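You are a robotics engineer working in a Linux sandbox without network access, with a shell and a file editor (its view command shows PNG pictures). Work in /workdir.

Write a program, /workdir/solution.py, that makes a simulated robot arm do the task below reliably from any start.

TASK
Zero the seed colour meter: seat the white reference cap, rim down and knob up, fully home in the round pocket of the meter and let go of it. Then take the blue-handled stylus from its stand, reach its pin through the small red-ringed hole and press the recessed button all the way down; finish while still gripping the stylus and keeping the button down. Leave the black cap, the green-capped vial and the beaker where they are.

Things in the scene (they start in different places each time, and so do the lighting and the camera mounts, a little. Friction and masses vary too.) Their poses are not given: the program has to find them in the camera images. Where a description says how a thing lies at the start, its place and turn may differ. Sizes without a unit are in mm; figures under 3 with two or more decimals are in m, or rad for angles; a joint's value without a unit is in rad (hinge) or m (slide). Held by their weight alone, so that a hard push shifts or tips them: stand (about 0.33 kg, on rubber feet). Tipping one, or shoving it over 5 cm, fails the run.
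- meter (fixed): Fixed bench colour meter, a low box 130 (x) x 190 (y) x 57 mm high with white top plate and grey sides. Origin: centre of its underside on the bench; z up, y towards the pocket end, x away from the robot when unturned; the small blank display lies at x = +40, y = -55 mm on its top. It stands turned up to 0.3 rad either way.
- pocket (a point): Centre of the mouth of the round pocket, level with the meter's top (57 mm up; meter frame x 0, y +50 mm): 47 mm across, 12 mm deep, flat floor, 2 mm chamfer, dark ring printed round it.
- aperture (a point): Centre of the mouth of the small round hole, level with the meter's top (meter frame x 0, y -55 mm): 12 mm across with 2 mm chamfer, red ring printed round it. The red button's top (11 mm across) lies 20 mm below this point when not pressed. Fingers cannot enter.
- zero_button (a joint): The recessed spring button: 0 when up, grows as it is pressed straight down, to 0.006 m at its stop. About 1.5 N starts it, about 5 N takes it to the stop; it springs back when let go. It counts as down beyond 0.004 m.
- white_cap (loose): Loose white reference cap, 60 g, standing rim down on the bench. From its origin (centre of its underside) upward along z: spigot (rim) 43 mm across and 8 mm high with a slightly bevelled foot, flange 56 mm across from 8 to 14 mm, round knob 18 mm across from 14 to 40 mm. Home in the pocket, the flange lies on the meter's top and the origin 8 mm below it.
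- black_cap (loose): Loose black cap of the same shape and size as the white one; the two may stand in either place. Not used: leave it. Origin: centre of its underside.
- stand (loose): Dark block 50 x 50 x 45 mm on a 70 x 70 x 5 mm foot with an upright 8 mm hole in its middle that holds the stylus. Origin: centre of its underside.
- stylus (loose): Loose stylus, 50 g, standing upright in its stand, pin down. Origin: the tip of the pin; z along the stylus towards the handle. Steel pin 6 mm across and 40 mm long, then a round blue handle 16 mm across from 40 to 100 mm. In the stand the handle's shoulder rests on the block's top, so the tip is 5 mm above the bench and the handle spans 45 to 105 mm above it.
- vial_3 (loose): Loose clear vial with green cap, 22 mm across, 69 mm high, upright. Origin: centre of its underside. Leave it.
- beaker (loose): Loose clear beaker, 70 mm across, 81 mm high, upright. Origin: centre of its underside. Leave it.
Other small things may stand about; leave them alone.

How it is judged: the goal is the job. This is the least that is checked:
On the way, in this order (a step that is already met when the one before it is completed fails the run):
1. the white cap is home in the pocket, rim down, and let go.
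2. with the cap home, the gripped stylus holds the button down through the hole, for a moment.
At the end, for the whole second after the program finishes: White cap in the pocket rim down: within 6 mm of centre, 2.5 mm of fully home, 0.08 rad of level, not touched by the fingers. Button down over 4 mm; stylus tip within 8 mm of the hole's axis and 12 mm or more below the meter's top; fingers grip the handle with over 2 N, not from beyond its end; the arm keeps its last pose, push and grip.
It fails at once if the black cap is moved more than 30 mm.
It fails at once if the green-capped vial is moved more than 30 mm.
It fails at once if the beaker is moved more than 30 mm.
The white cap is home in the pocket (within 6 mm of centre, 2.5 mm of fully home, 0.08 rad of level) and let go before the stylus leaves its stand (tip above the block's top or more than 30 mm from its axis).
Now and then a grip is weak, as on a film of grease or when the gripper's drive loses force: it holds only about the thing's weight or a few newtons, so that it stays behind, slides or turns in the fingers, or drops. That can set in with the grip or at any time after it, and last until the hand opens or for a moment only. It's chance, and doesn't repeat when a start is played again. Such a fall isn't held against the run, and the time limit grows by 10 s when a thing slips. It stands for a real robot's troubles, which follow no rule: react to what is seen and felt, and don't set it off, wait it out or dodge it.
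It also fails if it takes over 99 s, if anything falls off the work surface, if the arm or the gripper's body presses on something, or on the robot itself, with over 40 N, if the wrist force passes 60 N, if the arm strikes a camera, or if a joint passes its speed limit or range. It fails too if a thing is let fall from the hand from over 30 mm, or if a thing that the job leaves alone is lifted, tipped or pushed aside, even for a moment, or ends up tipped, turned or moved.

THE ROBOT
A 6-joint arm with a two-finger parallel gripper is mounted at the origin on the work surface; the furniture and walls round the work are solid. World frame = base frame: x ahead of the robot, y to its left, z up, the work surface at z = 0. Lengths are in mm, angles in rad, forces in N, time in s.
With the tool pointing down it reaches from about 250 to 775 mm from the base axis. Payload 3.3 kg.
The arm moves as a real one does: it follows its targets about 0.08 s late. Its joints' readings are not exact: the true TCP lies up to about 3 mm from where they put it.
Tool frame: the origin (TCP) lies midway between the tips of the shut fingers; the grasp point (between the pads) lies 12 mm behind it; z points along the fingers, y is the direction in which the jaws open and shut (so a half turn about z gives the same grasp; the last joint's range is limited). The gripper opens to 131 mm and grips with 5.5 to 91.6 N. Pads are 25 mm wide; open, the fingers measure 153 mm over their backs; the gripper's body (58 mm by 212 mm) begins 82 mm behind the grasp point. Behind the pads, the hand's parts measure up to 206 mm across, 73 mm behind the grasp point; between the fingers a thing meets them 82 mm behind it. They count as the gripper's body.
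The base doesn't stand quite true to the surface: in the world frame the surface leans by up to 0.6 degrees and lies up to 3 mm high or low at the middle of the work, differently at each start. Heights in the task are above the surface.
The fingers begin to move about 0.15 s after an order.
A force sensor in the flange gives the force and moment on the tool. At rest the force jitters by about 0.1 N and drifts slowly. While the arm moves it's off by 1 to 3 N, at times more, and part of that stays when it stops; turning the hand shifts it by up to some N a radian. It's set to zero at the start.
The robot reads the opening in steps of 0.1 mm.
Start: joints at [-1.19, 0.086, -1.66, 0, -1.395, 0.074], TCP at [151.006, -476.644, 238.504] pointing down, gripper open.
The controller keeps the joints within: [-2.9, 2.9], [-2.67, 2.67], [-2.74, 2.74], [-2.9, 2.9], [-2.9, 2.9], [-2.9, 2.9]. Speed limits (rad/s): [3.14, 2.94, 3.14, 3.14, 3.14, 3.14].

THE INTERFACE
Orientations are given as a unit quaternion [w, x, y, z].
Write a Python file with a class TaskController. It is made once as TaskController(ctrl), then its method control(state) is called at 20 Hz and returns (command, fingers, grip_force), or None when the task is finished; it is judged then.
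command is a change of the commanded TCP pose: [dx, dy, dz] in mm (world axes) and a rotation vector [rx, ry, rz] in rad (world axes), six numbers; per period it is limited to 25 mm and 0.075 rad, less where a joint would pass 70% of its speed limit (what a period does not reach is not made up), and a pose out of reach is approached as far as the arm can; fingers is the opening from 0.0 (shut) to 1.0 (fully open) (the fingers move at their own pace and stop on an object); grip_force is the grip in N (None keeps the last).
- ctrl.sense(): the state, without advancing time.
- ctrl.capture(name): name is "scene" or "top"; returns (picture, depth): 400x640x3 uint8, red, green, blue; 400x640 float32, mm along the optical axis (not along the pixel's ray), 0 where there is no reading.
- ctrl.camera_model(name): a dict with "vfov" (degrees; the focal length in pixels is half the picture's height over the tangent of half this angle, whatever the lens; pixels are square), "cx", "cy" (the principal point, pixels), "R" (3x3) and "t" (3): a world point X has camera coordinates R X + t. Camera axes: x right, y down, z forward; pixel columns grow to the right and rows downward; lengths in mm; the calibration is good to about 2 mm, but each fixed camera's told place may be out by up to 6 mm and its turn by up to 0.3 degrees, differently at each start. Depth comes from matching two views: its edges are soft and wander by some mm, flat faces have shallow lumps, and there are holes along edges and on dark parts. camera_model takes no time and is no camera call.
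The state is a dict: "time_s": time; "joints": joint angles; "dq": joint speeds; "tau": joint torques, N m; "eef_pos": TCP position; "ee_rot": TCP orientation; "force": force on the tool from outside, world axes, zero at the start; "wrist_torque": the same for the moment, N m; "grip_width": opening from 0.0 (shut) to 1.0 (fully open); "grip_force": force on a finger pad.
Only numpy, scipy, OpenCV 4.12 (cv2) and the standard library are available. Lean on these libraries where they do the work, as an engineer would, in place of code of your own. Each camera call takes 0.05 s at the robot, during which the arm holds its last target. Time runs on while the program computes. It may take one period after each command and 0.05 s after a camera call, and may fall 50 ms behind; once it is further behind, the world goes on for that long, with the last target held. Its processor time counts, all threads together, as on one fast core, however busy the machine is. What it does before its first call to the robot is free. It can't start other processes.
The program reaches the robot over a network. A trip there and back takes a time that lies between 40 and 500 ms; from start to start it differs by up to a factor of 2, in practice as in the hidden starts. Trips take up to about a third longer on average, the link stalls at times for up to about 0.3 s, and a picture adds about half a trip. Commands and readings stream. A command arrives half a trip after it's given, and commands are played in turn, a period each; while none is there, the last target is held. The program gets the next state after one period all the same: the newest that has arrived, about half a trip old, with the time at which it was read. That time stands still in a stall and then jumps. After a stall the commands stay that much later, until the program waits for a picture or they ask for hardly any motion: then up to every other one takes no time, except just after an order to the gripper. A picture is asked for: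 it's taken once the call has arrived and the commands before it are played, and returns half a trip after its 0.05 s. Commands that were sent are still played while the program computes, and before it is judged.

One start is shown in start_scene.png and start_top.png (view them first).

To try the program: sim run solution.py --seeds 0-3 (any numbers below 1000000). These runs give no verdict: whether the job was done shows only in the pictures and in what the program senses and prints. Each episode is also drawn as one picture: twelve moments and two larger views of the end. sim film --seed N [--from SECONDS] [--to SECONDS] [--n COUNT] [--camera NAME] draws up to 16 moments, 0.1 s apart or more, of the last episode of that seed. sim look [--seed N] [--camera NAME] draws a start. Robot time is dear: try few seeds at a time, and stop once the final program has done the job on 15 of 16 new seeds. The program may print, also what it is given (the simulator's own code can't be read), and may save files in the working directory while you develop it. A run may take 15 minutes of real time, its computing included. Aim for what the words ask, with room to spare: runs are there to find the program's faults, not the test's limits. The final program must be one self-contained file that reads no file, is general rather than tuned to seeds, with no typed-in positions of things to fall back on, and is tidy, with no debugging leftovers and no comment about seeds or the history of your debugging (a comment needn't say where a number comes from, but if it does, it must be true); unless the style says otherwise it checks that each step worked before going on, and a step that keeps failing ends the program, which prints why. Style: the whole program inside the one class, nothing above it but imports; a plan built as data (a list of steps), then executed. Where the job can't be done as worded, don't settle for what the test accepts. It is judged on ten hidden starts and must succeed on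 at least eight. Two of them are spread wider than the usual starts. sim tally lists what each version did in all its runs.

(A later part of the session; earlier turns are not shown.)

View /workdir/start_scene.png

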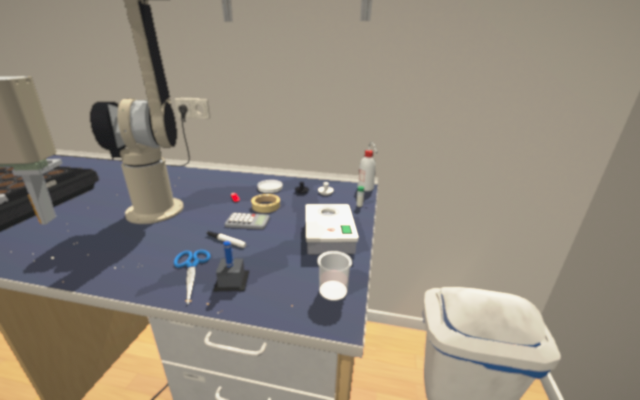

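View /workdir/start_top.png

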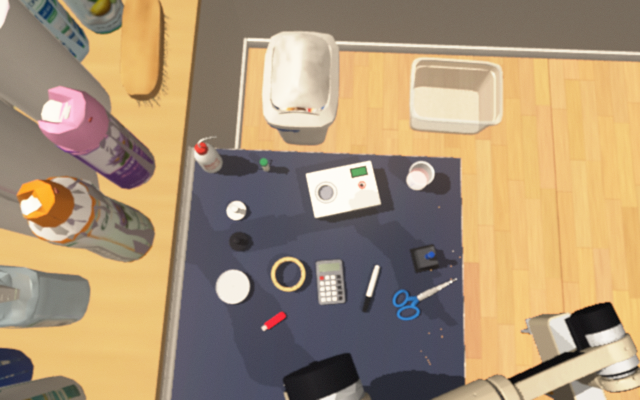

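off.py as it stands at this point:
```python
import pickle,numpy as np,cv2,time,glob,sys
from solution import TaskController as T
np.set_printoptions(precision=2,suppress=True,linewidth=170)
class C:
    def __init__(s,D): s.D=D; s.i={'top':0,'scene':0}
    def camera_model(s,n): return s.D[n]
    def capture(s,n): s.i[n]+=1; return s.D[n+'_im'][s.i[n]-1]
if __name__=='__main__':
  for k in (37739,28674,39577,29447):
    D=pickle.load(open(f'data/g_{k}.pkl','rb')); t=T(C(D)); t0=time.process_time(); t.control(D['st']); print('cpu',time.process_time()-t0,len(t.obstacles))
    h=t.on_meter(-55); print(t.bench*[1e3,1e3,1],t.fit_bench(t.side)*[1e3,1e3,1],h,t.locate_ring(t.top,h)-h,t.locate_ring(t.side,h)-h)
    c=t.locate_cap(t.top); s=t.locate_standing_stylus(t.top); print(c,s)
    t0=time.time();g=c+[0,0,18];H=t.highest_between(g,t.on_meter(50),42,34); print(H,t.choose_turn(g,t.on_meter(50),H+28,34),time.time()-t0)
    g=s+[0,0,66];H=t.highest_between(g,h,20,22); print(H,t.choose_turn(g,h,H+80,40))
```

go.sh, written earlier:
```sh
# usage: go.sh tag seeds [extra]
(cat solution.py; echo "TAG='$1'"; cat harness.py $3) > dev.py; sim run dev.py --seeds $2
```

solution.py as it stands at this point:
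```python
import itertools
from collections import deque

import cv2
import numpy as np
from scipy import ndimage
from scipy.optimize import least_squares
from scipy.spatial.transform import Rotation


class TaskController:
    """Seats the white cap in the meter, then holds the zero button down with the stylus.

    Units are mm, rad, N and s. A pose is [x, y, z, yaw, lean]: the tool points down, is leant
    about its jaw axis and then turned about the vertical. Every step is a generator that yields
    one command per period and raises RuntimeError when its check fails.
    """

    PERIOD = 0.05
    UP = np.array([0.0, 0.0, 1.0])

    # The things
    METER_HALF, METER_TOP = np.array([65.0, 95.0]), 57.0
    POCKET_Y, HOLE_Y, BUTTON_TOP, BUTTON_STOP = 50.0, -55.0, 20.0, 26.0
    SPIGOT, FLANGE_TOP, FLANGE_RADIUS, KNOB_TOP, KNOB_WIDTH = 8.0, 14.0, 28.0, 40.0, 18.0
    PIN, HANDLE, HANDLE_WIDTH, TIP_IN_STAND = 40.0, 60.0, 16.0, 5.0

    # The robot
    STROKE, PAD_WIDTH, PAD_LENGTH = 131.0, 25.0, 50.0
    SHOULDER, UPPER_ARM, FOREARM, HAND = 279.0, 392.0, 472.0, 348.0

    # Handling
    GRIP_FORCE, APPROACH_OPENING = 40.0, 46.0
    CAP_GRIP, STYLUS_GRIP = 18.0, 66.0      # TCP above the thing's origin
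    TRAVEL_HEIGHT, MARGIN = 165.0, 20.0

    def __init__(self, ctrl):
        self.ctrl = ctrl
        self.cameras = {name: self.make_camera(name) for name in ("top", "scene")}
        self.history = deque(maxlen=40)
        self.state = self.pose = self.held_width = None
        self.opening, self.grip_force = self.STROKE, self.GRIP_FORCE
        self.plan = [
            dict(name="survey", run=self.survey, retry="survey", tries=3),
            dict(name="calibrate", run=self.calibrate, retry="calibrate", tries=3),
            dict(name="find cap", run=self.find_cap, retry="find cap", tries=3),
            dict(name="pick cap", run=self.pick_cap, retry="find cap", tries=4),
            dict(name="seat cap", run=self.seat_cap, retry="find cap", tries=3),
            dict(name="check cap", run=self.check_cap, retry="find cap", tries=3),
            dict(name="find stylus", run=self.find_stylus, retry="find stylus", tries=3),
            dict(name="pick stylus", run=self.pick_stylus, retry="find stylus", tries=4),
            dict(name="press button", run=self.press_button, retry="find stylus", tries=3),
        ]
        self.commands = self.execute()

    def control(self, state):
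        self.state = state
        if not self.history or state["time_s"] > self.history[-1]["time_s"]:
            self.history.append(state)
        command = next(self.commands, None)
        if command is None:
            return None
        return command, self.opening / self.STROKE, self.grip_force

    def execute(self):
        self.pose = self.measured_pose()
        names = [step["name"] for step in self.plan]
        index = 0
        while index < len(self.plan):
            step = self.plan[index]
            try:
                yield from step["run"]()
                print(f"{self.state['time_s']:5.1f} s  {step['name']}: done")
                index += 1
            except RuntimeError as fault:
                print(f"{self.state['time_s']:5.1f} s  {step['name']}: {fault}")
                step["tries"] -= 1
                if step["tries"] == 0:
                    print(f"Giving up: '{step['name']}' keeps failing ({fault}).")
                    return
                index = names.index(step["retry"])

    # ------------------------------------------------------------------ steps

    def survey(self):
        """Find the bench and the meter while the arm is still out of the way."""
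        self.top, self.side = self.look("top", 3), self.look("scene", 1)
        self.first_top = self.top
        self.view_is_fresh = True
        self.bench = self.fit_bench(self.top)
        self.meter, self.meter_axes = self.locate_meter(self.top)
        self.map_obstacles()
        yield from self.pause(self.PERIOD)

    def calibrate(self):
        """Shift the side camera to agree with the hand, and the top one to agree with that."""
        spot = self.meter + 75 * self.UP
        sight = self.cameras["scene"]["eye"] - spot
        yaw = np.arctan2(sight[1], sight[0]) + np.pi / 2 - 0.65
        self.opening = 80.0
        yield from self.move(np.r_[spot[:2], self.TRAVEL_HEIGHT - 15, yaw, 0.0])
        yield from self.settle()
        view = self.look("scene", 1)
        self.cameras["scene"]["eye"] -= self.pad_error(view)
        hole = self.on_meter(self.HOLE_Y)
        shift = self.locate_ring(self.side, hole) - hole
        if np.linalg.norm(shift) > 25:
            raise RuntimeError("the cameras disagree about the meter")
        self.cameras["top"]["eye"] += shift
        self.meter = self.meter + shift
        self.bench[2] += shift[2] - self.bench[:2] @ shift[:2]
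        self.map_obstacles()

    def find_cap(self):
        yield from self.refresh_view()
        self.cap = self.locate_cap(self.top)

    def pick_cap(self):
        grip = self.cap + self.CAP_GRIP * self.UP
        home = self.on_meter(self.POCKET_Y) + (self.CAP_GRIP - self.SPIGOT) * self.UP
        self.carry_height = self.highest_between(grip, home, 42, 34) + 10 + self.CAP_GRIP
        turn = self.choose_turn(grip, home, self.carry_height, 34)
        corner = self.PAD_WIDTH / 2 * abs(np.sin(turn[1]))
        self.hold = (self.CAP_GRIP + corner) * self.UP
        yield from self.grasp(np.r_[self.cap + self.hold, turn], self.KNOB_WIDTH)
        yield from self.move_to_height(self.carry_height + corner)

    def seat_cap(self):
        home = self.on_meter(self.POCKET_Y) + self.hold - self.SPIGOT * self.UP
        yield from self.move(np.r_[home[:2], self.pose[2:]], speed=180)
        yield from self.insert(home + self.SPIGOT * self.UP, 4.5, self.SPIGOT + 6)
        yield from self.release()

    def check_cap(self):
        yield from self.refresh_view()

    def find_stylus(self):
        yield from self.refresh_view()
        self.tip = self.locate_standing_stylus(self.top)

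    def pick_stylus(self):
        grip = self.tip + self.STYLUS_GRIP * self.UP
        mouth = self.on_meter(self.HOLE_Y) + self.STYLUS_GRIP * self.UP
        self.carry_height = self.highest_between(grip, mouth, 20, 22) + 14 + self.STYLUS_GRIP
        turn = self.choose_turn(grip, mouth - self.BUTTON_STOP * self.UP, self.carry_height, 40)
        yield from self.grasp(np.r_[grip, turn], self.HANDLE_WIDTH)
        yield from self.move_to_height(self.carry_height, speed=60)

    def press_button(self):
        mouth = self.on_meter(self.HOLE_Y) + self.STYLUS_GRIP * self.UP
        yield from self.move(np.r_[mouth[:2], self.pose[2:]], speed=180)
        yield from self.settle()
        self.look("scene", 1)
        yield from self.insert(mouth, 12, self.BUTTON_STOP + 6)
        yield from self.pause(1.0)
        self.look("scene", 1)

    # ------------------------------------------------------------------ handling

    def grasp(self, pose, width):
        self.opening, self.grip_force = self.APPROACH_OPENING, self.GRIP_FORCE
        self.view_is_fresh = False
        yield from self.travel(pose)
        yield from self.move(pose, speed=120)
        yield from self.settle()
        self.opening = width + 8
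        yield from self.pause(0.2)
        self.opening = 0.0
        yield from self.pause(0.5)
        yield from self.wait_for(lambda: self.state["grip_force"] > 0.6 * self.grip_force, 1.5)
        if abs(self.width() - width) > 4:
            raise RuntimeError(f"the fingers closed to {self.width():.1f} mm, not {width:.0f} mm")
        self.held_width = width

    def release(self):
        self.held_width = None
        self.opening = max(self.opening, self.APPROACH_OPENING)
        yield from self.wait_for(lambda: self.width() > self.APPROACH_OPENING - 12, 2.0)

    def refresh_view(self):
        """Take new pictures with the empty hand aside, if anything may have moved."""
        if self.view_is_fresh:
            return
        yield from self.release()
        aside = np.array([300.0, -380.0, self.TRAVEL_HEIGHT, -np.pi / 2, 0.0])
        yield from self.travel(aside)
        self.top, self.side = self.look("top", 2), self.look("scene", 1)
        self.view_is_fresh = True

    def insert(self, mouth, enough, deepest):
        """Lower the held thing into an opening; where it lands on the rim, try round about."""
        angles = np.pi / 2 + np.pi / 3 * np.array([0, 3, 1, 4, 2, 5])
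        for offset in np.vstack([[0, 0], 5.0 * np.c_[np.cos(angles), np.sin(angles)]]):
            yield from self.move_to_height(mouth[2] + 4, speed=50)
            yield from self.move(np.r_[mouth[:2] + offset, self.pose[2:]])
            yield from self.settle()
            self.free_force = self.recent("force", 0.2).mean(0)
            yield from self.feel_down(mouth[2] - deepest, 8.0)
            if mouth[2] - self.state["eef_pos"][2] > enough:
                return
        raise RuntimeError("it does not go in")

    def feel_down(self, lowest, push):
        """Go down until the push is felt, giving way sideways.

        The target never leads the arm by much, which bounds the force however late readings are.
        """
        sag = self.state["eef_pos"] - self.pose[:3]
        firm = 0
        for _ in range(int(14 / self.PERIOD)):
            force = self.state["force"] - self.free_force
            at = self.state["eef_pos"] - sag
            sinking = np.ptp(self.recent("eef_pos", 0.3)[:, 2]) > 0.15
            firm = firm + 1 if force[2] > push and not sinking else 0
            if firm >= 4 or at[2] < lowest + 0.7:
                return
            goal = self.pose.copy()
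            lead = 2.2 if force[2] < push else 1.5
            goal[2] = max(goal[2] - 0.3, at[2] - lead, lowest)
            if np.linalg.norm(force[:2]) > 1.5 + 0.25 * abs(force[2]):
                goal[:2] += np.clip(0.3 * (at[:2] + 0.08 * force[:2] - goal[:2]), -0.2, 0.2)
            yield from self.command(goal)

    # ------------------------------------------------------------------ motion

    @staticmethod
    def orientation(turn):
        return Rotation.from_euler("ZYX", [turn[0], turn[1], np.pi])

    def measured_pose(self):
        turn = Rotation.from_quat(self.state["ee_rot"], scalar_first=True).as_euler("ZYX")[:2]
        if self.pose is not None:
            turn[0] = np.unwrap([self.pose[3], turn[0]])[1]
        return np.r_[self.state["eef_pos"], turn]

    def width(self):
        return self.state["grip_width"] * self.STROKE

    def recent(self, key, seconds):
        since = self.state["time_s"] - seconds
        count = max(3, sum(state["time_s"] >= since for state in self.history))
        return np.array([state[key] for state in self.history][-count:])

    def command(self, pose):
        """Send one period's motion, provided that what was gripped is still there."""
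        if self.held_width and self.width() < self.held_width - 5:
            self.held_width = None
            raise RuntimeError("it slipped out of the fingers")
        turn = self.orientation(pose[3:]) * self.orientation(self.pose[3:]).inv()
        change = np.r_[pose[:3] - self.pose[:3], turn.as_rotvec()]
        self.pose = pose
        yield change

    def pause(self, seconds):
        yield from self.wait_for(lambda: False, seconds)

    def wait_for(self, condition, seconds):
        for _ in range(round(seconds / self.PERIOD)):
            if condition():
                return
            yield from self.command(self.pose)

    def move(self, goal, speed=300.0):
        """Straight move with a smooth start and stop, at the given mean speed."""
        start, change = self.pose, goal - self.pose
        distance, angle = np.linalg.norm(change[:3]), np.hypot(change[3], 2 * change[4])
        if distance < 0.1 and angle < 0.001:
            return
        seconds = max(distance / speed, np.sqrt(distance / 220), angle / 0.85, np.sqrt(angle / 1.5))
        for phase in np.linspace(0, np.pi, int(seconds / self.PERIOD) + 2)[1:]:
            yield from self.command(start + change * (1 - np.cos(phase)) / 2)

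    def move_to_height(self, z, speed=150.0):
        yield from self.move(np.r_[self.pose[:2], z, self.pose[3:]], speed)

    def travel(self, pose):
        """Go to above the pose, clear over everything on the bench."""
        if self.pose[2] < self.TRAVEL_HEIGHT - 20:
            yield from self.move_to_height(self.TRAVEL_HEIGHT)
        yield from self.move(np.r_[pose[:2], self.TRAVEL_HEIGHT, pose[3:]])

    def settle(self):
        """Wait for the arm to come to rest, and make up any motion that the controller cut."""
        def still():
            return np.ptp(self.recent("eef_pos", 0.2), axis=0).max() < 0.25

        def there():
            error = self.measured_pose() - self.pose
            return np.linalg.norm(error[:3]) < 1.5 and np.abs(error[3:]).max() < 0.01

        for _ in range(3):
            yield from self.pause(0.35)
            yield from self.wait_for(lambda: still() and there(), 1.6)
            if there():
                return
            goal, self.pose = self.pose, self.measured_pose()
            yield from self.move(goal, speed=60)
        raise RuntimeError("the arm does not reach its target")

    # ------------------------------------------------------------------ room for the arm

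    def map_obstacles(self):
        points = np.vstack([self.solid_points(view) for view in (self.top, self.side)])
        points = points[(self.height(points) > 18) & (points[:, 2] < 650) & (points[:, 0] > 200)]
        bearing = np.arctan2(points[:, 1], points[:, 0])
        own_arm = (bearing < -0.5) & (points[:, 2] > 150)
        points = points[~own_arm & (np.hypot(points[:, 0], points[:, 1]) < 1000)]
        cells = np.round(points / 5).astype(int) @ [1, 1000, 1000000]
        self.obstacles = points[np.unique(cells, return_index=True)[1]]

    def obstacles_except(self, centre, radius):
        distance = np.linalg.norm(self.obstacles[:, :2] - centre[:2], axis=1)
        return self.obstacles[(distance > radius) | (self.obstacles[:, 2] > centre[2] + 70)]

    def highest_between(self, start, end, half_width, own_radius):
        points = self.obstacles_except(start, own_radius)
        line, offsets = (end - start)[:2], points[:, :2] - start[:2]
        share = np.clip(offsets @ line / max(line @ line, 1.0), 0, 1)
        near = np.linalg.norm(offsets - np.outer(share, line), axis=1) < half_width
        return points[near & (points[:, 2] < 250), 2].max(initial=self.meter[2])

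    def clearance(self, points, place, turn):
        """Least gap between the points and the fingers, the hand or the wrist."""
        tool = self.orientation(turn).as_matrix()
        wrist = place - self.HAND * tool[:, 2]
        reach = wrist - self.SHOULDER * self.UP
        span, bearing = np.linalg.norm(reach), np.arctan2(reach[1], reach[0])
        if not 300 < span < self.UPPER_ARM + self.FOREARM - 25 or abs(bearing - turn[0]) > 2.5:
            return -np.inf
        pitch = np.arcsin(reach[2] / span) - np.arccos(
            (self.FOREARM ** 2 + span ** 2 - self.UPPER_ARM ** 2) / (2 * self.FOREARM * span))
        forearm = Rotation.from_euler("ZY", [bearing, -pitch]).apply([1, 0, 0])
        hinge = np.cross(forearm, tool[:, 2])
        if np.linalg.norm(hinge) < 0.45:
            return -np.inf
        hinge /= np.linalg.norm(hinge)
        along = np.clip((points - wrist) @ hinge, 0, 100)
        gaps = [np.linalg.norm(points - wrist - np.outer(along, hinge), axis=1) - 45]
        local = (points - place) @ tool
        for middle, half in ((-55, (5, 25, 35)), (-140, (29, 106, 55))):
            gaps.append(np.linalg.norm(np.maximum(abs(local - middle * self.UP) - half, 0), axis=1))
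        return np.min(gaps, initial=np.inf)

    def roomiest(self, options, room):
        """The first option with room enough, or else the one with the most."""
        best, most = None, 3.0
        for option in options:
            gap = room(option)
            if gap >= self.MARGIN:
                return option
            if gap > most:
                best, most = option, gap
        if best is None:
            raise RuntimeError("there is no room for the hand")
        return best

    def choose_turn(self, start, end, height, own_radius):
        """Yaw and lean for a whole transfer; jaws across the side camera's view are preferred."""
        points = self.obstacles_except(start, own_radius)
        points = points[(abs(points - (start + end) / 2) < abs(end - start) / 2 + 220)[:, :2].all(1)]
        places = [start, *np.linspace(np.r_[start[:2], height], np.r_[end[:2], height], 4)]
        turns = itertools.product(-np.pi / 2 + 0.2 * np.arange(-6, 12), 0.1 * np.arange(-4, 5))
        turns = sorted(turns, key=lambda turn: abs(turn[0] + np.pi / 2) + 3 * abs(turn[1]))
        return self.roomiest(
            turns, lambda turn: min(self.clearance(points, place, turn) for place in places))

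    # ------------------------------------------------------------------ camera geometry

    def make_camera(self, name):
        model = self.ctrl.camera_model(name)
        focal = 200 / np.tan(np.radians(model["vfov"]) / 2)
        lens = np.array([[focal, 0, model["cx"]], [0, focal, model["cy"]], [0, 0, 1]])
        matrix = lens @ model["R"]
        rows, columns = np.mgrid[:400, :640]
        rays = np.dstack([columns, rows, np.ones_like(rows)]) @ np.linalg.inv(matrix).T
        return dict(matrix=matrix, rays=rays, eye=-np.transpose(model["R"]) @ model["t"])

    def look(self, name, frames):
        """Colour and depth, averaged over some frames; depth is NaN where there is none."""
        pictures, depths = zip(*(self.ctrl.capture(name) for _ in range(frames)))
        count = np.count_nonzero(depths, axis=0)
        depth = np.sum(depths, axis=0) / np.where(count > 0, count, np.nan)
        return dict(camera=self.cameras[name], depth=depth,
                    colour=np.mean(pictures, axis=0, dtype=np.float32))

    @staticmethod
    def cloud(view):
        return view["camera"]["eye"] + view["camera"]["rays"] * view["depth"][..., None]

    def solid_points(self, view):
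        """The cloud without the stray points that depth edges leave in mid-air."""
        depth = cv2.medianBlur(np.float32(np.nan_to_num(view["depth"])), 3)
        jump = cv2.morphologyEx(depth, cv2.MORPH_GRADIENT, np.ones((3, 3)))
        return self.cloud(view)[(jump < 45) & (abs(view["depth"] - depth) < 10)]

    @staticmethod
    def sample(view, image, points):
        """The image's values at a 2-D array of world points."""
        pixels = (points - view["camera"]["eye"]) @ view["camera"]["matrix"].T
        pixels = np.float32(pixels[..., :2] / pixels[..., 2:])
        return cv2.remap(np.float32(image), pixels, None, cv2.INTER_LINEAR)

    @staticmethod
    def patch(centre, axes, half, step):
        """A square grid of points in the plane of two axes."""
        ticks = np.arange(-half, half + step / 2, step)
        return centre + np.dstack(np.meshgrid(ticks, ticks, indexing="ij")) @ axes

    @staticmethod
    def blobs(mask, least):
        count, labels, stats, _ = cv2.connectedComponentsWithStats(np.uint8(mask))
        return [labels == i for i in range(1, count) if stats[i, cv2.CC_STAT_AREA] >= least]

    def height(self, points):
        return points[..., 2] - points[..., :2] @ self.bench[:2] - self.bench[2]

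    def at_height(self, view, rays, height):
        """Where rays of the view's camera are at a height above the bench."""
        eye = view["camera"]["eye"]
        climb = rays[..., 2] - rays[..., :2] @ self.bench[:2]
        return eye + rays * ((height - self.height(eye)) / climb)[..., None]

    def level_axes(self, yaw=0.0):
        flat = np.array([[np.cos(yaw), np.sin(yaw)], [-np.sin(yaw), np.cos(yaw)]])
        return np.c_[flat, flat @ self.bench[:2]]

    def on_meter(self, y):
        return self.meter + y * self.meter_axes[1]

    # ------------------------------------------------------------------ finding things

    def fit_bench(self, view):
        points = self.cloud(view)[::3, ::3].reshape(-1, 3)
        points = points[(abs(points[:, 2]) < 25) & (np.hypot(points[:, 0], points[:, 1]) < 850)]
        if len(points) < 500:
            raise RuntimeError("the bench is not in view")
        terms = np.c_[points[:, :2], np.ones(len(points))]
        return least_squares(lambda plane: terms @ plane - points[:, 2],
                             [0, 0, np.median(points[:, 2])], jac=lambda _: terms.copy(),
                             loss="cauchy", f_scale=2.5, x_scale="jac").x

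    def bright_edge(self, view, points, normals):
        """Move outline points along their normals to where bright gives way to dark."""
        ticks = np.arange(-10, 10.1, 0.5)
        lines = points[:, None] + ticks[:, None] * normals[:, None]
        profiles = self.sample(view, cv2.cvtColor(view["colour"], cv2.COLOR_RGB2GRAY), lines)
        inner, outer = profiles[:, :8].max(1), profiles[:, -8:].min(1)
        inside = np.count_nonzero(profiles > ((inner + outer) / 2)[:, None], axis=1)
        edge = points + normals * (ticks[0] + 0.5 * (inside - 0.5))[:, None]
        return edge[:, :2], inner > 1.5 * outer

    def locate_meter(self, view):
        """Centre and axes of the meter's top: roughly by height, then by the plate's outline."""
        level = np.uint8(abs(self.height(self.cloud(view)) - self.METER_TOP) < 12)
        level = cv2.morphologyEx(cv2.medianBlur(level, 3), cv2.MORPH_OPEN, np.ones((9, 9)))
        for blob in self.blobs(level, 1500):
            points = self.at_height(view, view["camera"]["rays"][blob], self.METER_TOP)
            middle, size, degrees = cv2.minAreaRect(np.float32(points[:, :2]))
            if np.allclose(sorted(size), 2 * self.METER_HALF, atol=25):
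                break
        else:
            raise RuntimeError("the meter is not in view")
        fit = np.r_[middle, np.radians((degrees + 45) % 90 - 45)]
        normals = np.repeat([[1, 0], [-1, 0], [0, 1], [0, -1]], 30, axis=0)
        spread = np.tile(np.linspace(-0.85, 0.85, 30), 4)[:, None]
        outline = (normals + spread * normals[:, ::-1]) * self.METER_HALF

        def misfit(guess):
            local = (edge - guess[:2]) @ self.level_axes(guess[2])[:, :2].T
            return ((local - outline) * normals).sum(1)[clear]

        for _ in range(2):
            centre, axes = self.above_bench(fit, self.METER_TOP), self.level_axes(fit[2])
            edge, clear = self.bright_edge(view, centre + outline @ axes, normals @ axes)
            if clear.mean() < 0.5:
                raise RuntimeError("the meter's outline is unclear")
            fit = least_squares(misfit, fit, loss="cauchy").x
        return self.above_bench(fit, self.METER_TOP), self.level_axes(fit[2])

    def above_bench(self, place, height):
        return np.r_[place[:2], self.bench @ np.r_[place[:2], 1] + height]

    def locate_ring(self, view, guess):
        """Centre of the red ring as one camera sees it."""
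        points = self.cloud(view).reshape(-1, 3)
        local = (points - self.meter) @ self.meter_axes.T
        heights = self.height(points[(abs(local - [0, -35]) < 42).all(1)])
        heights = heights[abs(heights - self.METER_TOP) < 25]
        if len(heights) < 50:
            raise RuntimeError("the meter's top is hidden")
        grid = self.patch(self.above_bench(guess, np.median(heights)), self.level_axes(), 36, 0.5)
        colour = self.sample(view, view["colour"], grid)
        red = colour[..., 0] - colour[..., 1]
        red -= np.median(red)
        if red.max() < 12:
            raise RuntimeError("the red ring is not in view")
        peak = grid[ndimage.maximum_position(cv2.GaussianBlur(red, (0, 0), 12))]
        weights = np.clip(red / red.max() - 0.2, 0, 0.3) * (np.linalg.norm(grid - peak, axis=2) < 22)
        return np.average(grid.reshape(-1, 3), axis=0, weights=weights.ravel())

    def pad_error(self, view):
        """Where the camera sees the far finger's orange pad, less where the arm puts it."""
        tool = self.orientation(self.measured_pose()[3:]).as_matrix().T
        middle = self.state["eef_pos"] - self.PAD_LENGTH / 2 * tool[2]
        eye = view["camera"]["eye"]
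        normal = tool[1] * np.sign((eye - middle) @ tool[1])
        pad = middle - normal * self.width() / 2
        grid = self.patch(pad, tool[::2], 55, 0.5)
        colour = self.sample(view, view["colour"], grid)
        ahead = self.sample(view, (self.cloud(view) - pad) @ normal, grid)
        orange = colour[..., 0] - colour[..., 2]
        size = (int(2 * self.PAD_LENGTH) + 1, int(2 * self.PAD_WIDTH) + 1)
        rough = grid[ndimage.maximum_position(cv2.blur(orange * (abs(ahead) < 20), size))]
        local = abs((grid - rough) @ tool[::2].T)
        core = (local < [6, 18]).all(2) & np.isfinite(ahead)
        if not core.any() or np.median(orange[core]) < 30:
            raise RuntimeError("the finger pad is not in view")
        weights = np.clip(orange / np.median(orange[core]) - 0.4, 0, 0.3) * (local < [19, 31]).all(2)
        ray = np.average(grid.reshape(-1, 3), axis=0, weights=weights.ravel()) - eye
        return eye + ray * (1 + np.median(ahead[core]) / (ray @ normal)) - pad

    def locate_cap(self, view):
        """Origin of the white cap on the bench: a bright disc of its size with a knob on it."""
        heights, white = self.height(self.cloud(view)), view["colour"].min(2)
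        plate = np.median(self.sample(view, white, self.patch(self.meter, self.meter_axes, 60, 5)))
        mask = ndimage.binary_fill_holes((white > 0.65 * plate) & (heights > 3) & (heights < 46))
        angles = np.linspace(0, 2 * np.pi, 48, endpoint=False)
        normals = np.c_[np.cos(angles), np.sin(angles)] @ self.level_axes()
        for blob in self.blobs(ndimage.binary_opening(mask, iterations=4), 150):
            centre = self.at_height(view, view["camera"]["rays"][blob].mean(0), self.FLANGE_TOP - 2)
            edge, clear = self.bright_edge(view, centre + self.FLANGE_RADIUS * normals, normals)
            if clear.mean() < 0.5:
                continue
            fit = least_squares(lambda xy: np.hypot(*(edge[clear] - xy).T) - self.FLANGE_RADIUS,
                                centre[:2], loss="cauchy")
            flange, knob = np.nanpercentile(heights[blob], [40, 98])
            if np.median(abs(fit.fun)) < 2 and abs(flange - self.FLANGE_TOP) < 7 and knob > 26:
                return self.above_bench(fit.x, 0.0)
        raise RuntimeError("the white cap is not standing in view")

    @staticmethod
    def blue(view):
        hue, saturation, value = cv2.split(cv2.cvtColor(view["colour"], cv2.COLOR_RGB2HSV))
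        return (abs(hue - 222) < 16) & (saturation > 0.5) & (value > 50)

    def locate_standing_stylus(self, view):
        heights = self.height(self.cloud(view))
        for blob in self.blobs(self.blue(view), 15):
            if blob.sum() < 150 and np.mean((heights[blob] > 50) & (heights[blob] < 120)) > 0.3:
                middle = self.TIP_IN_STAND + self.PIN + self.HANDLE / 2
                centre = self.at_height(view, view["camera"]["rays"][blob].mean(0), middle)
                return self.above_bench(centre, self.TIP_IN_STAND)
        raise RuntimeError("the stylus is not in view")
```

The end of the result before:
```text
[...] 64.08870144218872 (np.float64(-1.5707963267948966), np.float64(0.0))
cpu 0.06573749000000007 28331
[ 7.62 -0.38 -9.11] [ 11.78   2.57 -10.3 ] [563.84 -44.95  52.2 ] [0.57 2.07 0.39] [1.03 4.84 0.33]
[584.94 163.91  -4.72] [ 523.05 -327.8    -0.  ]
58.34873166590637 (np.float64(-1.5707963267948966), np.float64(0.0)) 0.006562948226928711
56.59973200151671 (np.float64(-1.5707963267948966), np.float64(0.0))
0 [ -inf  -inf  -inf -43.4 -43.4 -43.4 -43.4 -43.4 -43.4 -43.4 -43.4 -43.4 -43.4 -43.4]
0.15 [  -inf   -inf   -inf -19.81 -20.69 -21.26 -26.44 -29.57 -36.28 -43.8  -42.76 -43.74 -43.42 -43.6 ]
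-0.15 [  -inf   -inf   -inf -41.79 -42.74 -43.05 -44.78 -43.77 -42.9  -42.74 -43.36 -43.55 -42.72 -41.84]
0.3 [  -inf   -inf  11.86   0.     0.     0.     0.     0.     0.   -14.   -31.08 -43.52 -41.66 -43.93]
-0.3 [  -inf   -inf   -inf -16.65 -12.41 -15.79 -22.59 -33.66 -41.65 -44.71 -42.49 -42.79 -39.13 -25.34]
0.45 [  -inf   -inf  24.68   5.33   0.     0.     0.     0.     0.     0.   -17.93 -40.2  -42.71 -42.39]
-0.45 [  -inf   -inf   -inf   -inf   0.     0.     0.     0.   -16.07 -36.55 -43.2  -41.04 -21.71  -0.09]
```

```bash
cd /workdir; python3 - <<'E'
s=open('solution.py').read()
s=s.replace('''        inside = np.count_nonzero(profiles > ((inner + outer) / 2)[:, None], axis=1)
        edge = points + normals * (ticks[0] + 0.5 * (inside - 0.5))[:, None]
''','''        bright = profiles > ((inner + outer) / 2)[:, None]
        edge = points + normals * (np.where(bright, ticks, ticks[0]).max(1) + 0.25)[:, None]
''')
s=s.replace(" or abs(bearing - turn[0]) > 2.5:",":")
s=s.replace('''        hinge /= np.linalg.norm(hinge)
''','''        hinge /= np.linalg.norm(hinge)
        if abs(bearing - turn[0]) > 2.8 or -tool[:, 1] @ hinge < np.cos(2.65):
            return -np.inf
''')
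s=s.replace("0.2 * np.arange(-6, 12), 0.1 * np.arange(-4, 5))","0.2 * np.arange(-6, 16), 0.1 * np.arange(-6, 7))")
s=s.replace('''        return self.roomiest(
            turns, lambda turn: min(self.clearance(points, place, turn) for place in places))
''','''        return self.roomiest(turns, points, places)
''')
s=s.replace('''    def roomiest(self, options, room):
        """The first option with room enough, or else the one with the most."""
        best, most = None, 3.0
        for option in options:
            gap = room(option)
            if gap >= self.MARGIN:
                return option
            if gap > most:
                best, most = option, gap
''','''    def roomiest(self, turns, points, places):
        """The first turn with room enough at all the places, or else the one with the most."""
        best, most = None, 3.0
        for turn in turns:
            gap = np.inf
            for place in places:
                if gap > most:
                    gap = min(gap, self.clearance(points, place, turn))
            if gap >= self.MARGIN:
                return turn
            if gap > most:
                best, most = turn, gap + 1
''')
open('solution.py','w').write(s)
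E
OMP_NUM_THREADS=1 python3 off.py; time sh go.sh a 0-3 probe.py
```

```text
cpu 0.07242983000000003 28339
[-0.92  5.88  6.22] [-4.02 12.81 13.73] [509.12 -59.65  62.4 ] [ 1.34  2.33 -1.55] [-0.08 -2.08  5.38]
[546.62 368.16   7.89] [ 448.68 -293.17    9.09]
71.21324429638969 (np.float64(-1.9707963267948965), np.float64(0.4)) 0.1331954002380371
69.88474707482317 (np.float64(-1.5707963267948966), np.float64(0.0))
cpu 0.06550135999999995 27302
[-8.88  3.28  5.19] [-7.48  5.88  4.33] [569.7  -11.    57.09] [-1.98  0.36 -1.6 ] [ 5.05 -8.21 -1.04]
[569.16 318.59   1.18] [ 514.95 -194.79    4.97]
62.13387755885651 (np.float64(-1.7707963267948965), np.float64(0.2)) 0.056174516677856445
59.081389695008056 (np.float64(-1.5707963267948966), np.float64(0.0))
cpu 0.06102111999999993 26983
[ 3.04  9.7  -0.69] [ 2.81 14.33 -0.9 ] [524.48 -27.7   57.64] [1.84 2.83 0.79] [-4.9  -0.04 -0.34]
[577.81 234.52   3.34] [ 502.73 -190.23    4.  ]
65.31994803553653 (np.float64(-1.5707963267948966), np.float64(0.0)) 0.013883113861083984
64.08870144218872 (np.float64(-1.5707963267948966), np.float64(0.0))
cpu 0.05364608000000004 28331
[ 7.62 -0.38 -9.11] [ 11.78   2.57 -10.3 ] [563.83 -44.96  52.2 ] [0.58 2.07 0.39] [1.05 4.84 0.33]
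[584.94 163.91  -4.72] [ 523.05 -327.8    -0.  ]
58.34873166590637 (np.float64(-1.5707963267948966), np.float64(0.0)) 0.006319761276245117
56.59973200151671 (np.float64(-1.5707963267948966), np.float64(0.0))
seed 0: ran (50.67 s, 0.18 s of it while the program computed)
  peaks (forces smoothed over 0.04 s; joint_speed as a share of its limit): {'wrist_N': 14.45, 'joint_speed': 0.42}
  printed:
      1.2 s  survey: done
      3.7 s  calibrate: done
      3.7 s  find cap: done
      9.4 s  pick cap: done
      end rel mouth [ 0.6  0.2 -8.1] [-2.7 -1.2 15.1]
     16.6 s  seat cap: done
     18.9 s  check cap: done
     18.9 s  find stylus: done
     24.0 s  pick stylus: done
      end rel mouth [  0.5  -0.3 -27.2] [-2.6  0.1 14.4]
      TRUTH axis 0 [ 4.3 -0.9] centre 1.68
      TRUTH axis 1 [ 1.1 -6.2] centre -2.59
     49.0 s  press button: done
    data/a_37739.pkl
seed 1: ran (47.42 s, 0.08 s of it while the program computed)
  peaks (forces smoothed over 0.04 s; joint_speed as a share of its limit): {'wrist_N': 17.68, 'joint_speed': 0.51}
  printed:
      1.2 s  survey: done
      3.9 s  calibrate: done
      3.9 s  find cap: done
      8.9 s  pick cap: done
      end rel mouth [ 0.7 -0.1 -7.6] [-3.2 -0.7 18.2]
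     14.2 s  seat cap: done
     16.7 s  check cap: done
     16.7 s  find stylus: done
     21.9 s  pick stylus: done
      end rel mouth [  0.5  -0.3 -27.8] [-3.3  0.1 14.2]
      TRUTH axis 0 [ 3.7 -2.9] centre 0.4
      TRUTH axis 1 [ 2. -6.] centre -2.02
     45.7 s  press button: done
    data/a_28674.pkl
seed 2: ran (52.46 s, 0.07 s of it while the program computed)
  peaks (forces smoothed over 0.04 s; joint_speed as a share of its limit): {'wrist_N': 19.88, 'joint_speed': 0.55}
  printed:
      1.5 s  survey: done
      4.1 s  calibrate: done
      4.1 s  find cap: done
      9.0 s  pick cap: done
      end rel mouth [ 0.3 -0.2 -7.9] [-6.3 -0.5 19.9]
     14.7 s  seat cap: done
     17.2 s  check cap: done
     17.2 s  find stylus: done
     23.1 s  pick stylus: done
      end rel mouth [  0.5  -0.3 -27.9] [-2.2  0.1 13.7]
      TRUTH axis 0 [ 5.2 -1.5] centre 1.84
      TRUTH axis 1 [ 2.1 -5.3] centre -1.57
     50.6 s  press button: done
    data/a_39577.pkl
seed 3: stopped at 13.62 s: the force at the wrist passed 60 N (13.62 s)
  peaks (forces smoothed over 0.04 s; joint_speed as a share of its limit): {'wrist_N': 62.95, 'joint_speed': 0.51}
  printed:
      1.1 s  survey: done
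      3.6 s  calibrate: done
      3.6 s  find cap: done
      8.2 s  pick cap: done
      end rel mouth [  0.8  -0.  -10.9] [-2.5 -0.1 16.7]
seed 0 drawn, picture: /workdir/pics/film_9_0.png
seed 1 drawn, picture: /workdir/pics/film_9_1.png
seed 2 drawn, picture: /workdir/pics/film_9_2.png
seed 3 drawn, picture: /workdir/pics/film_9_3.png
4 run

real	0m40.692s
user	0m0.038s
sys	0m0.000s
```

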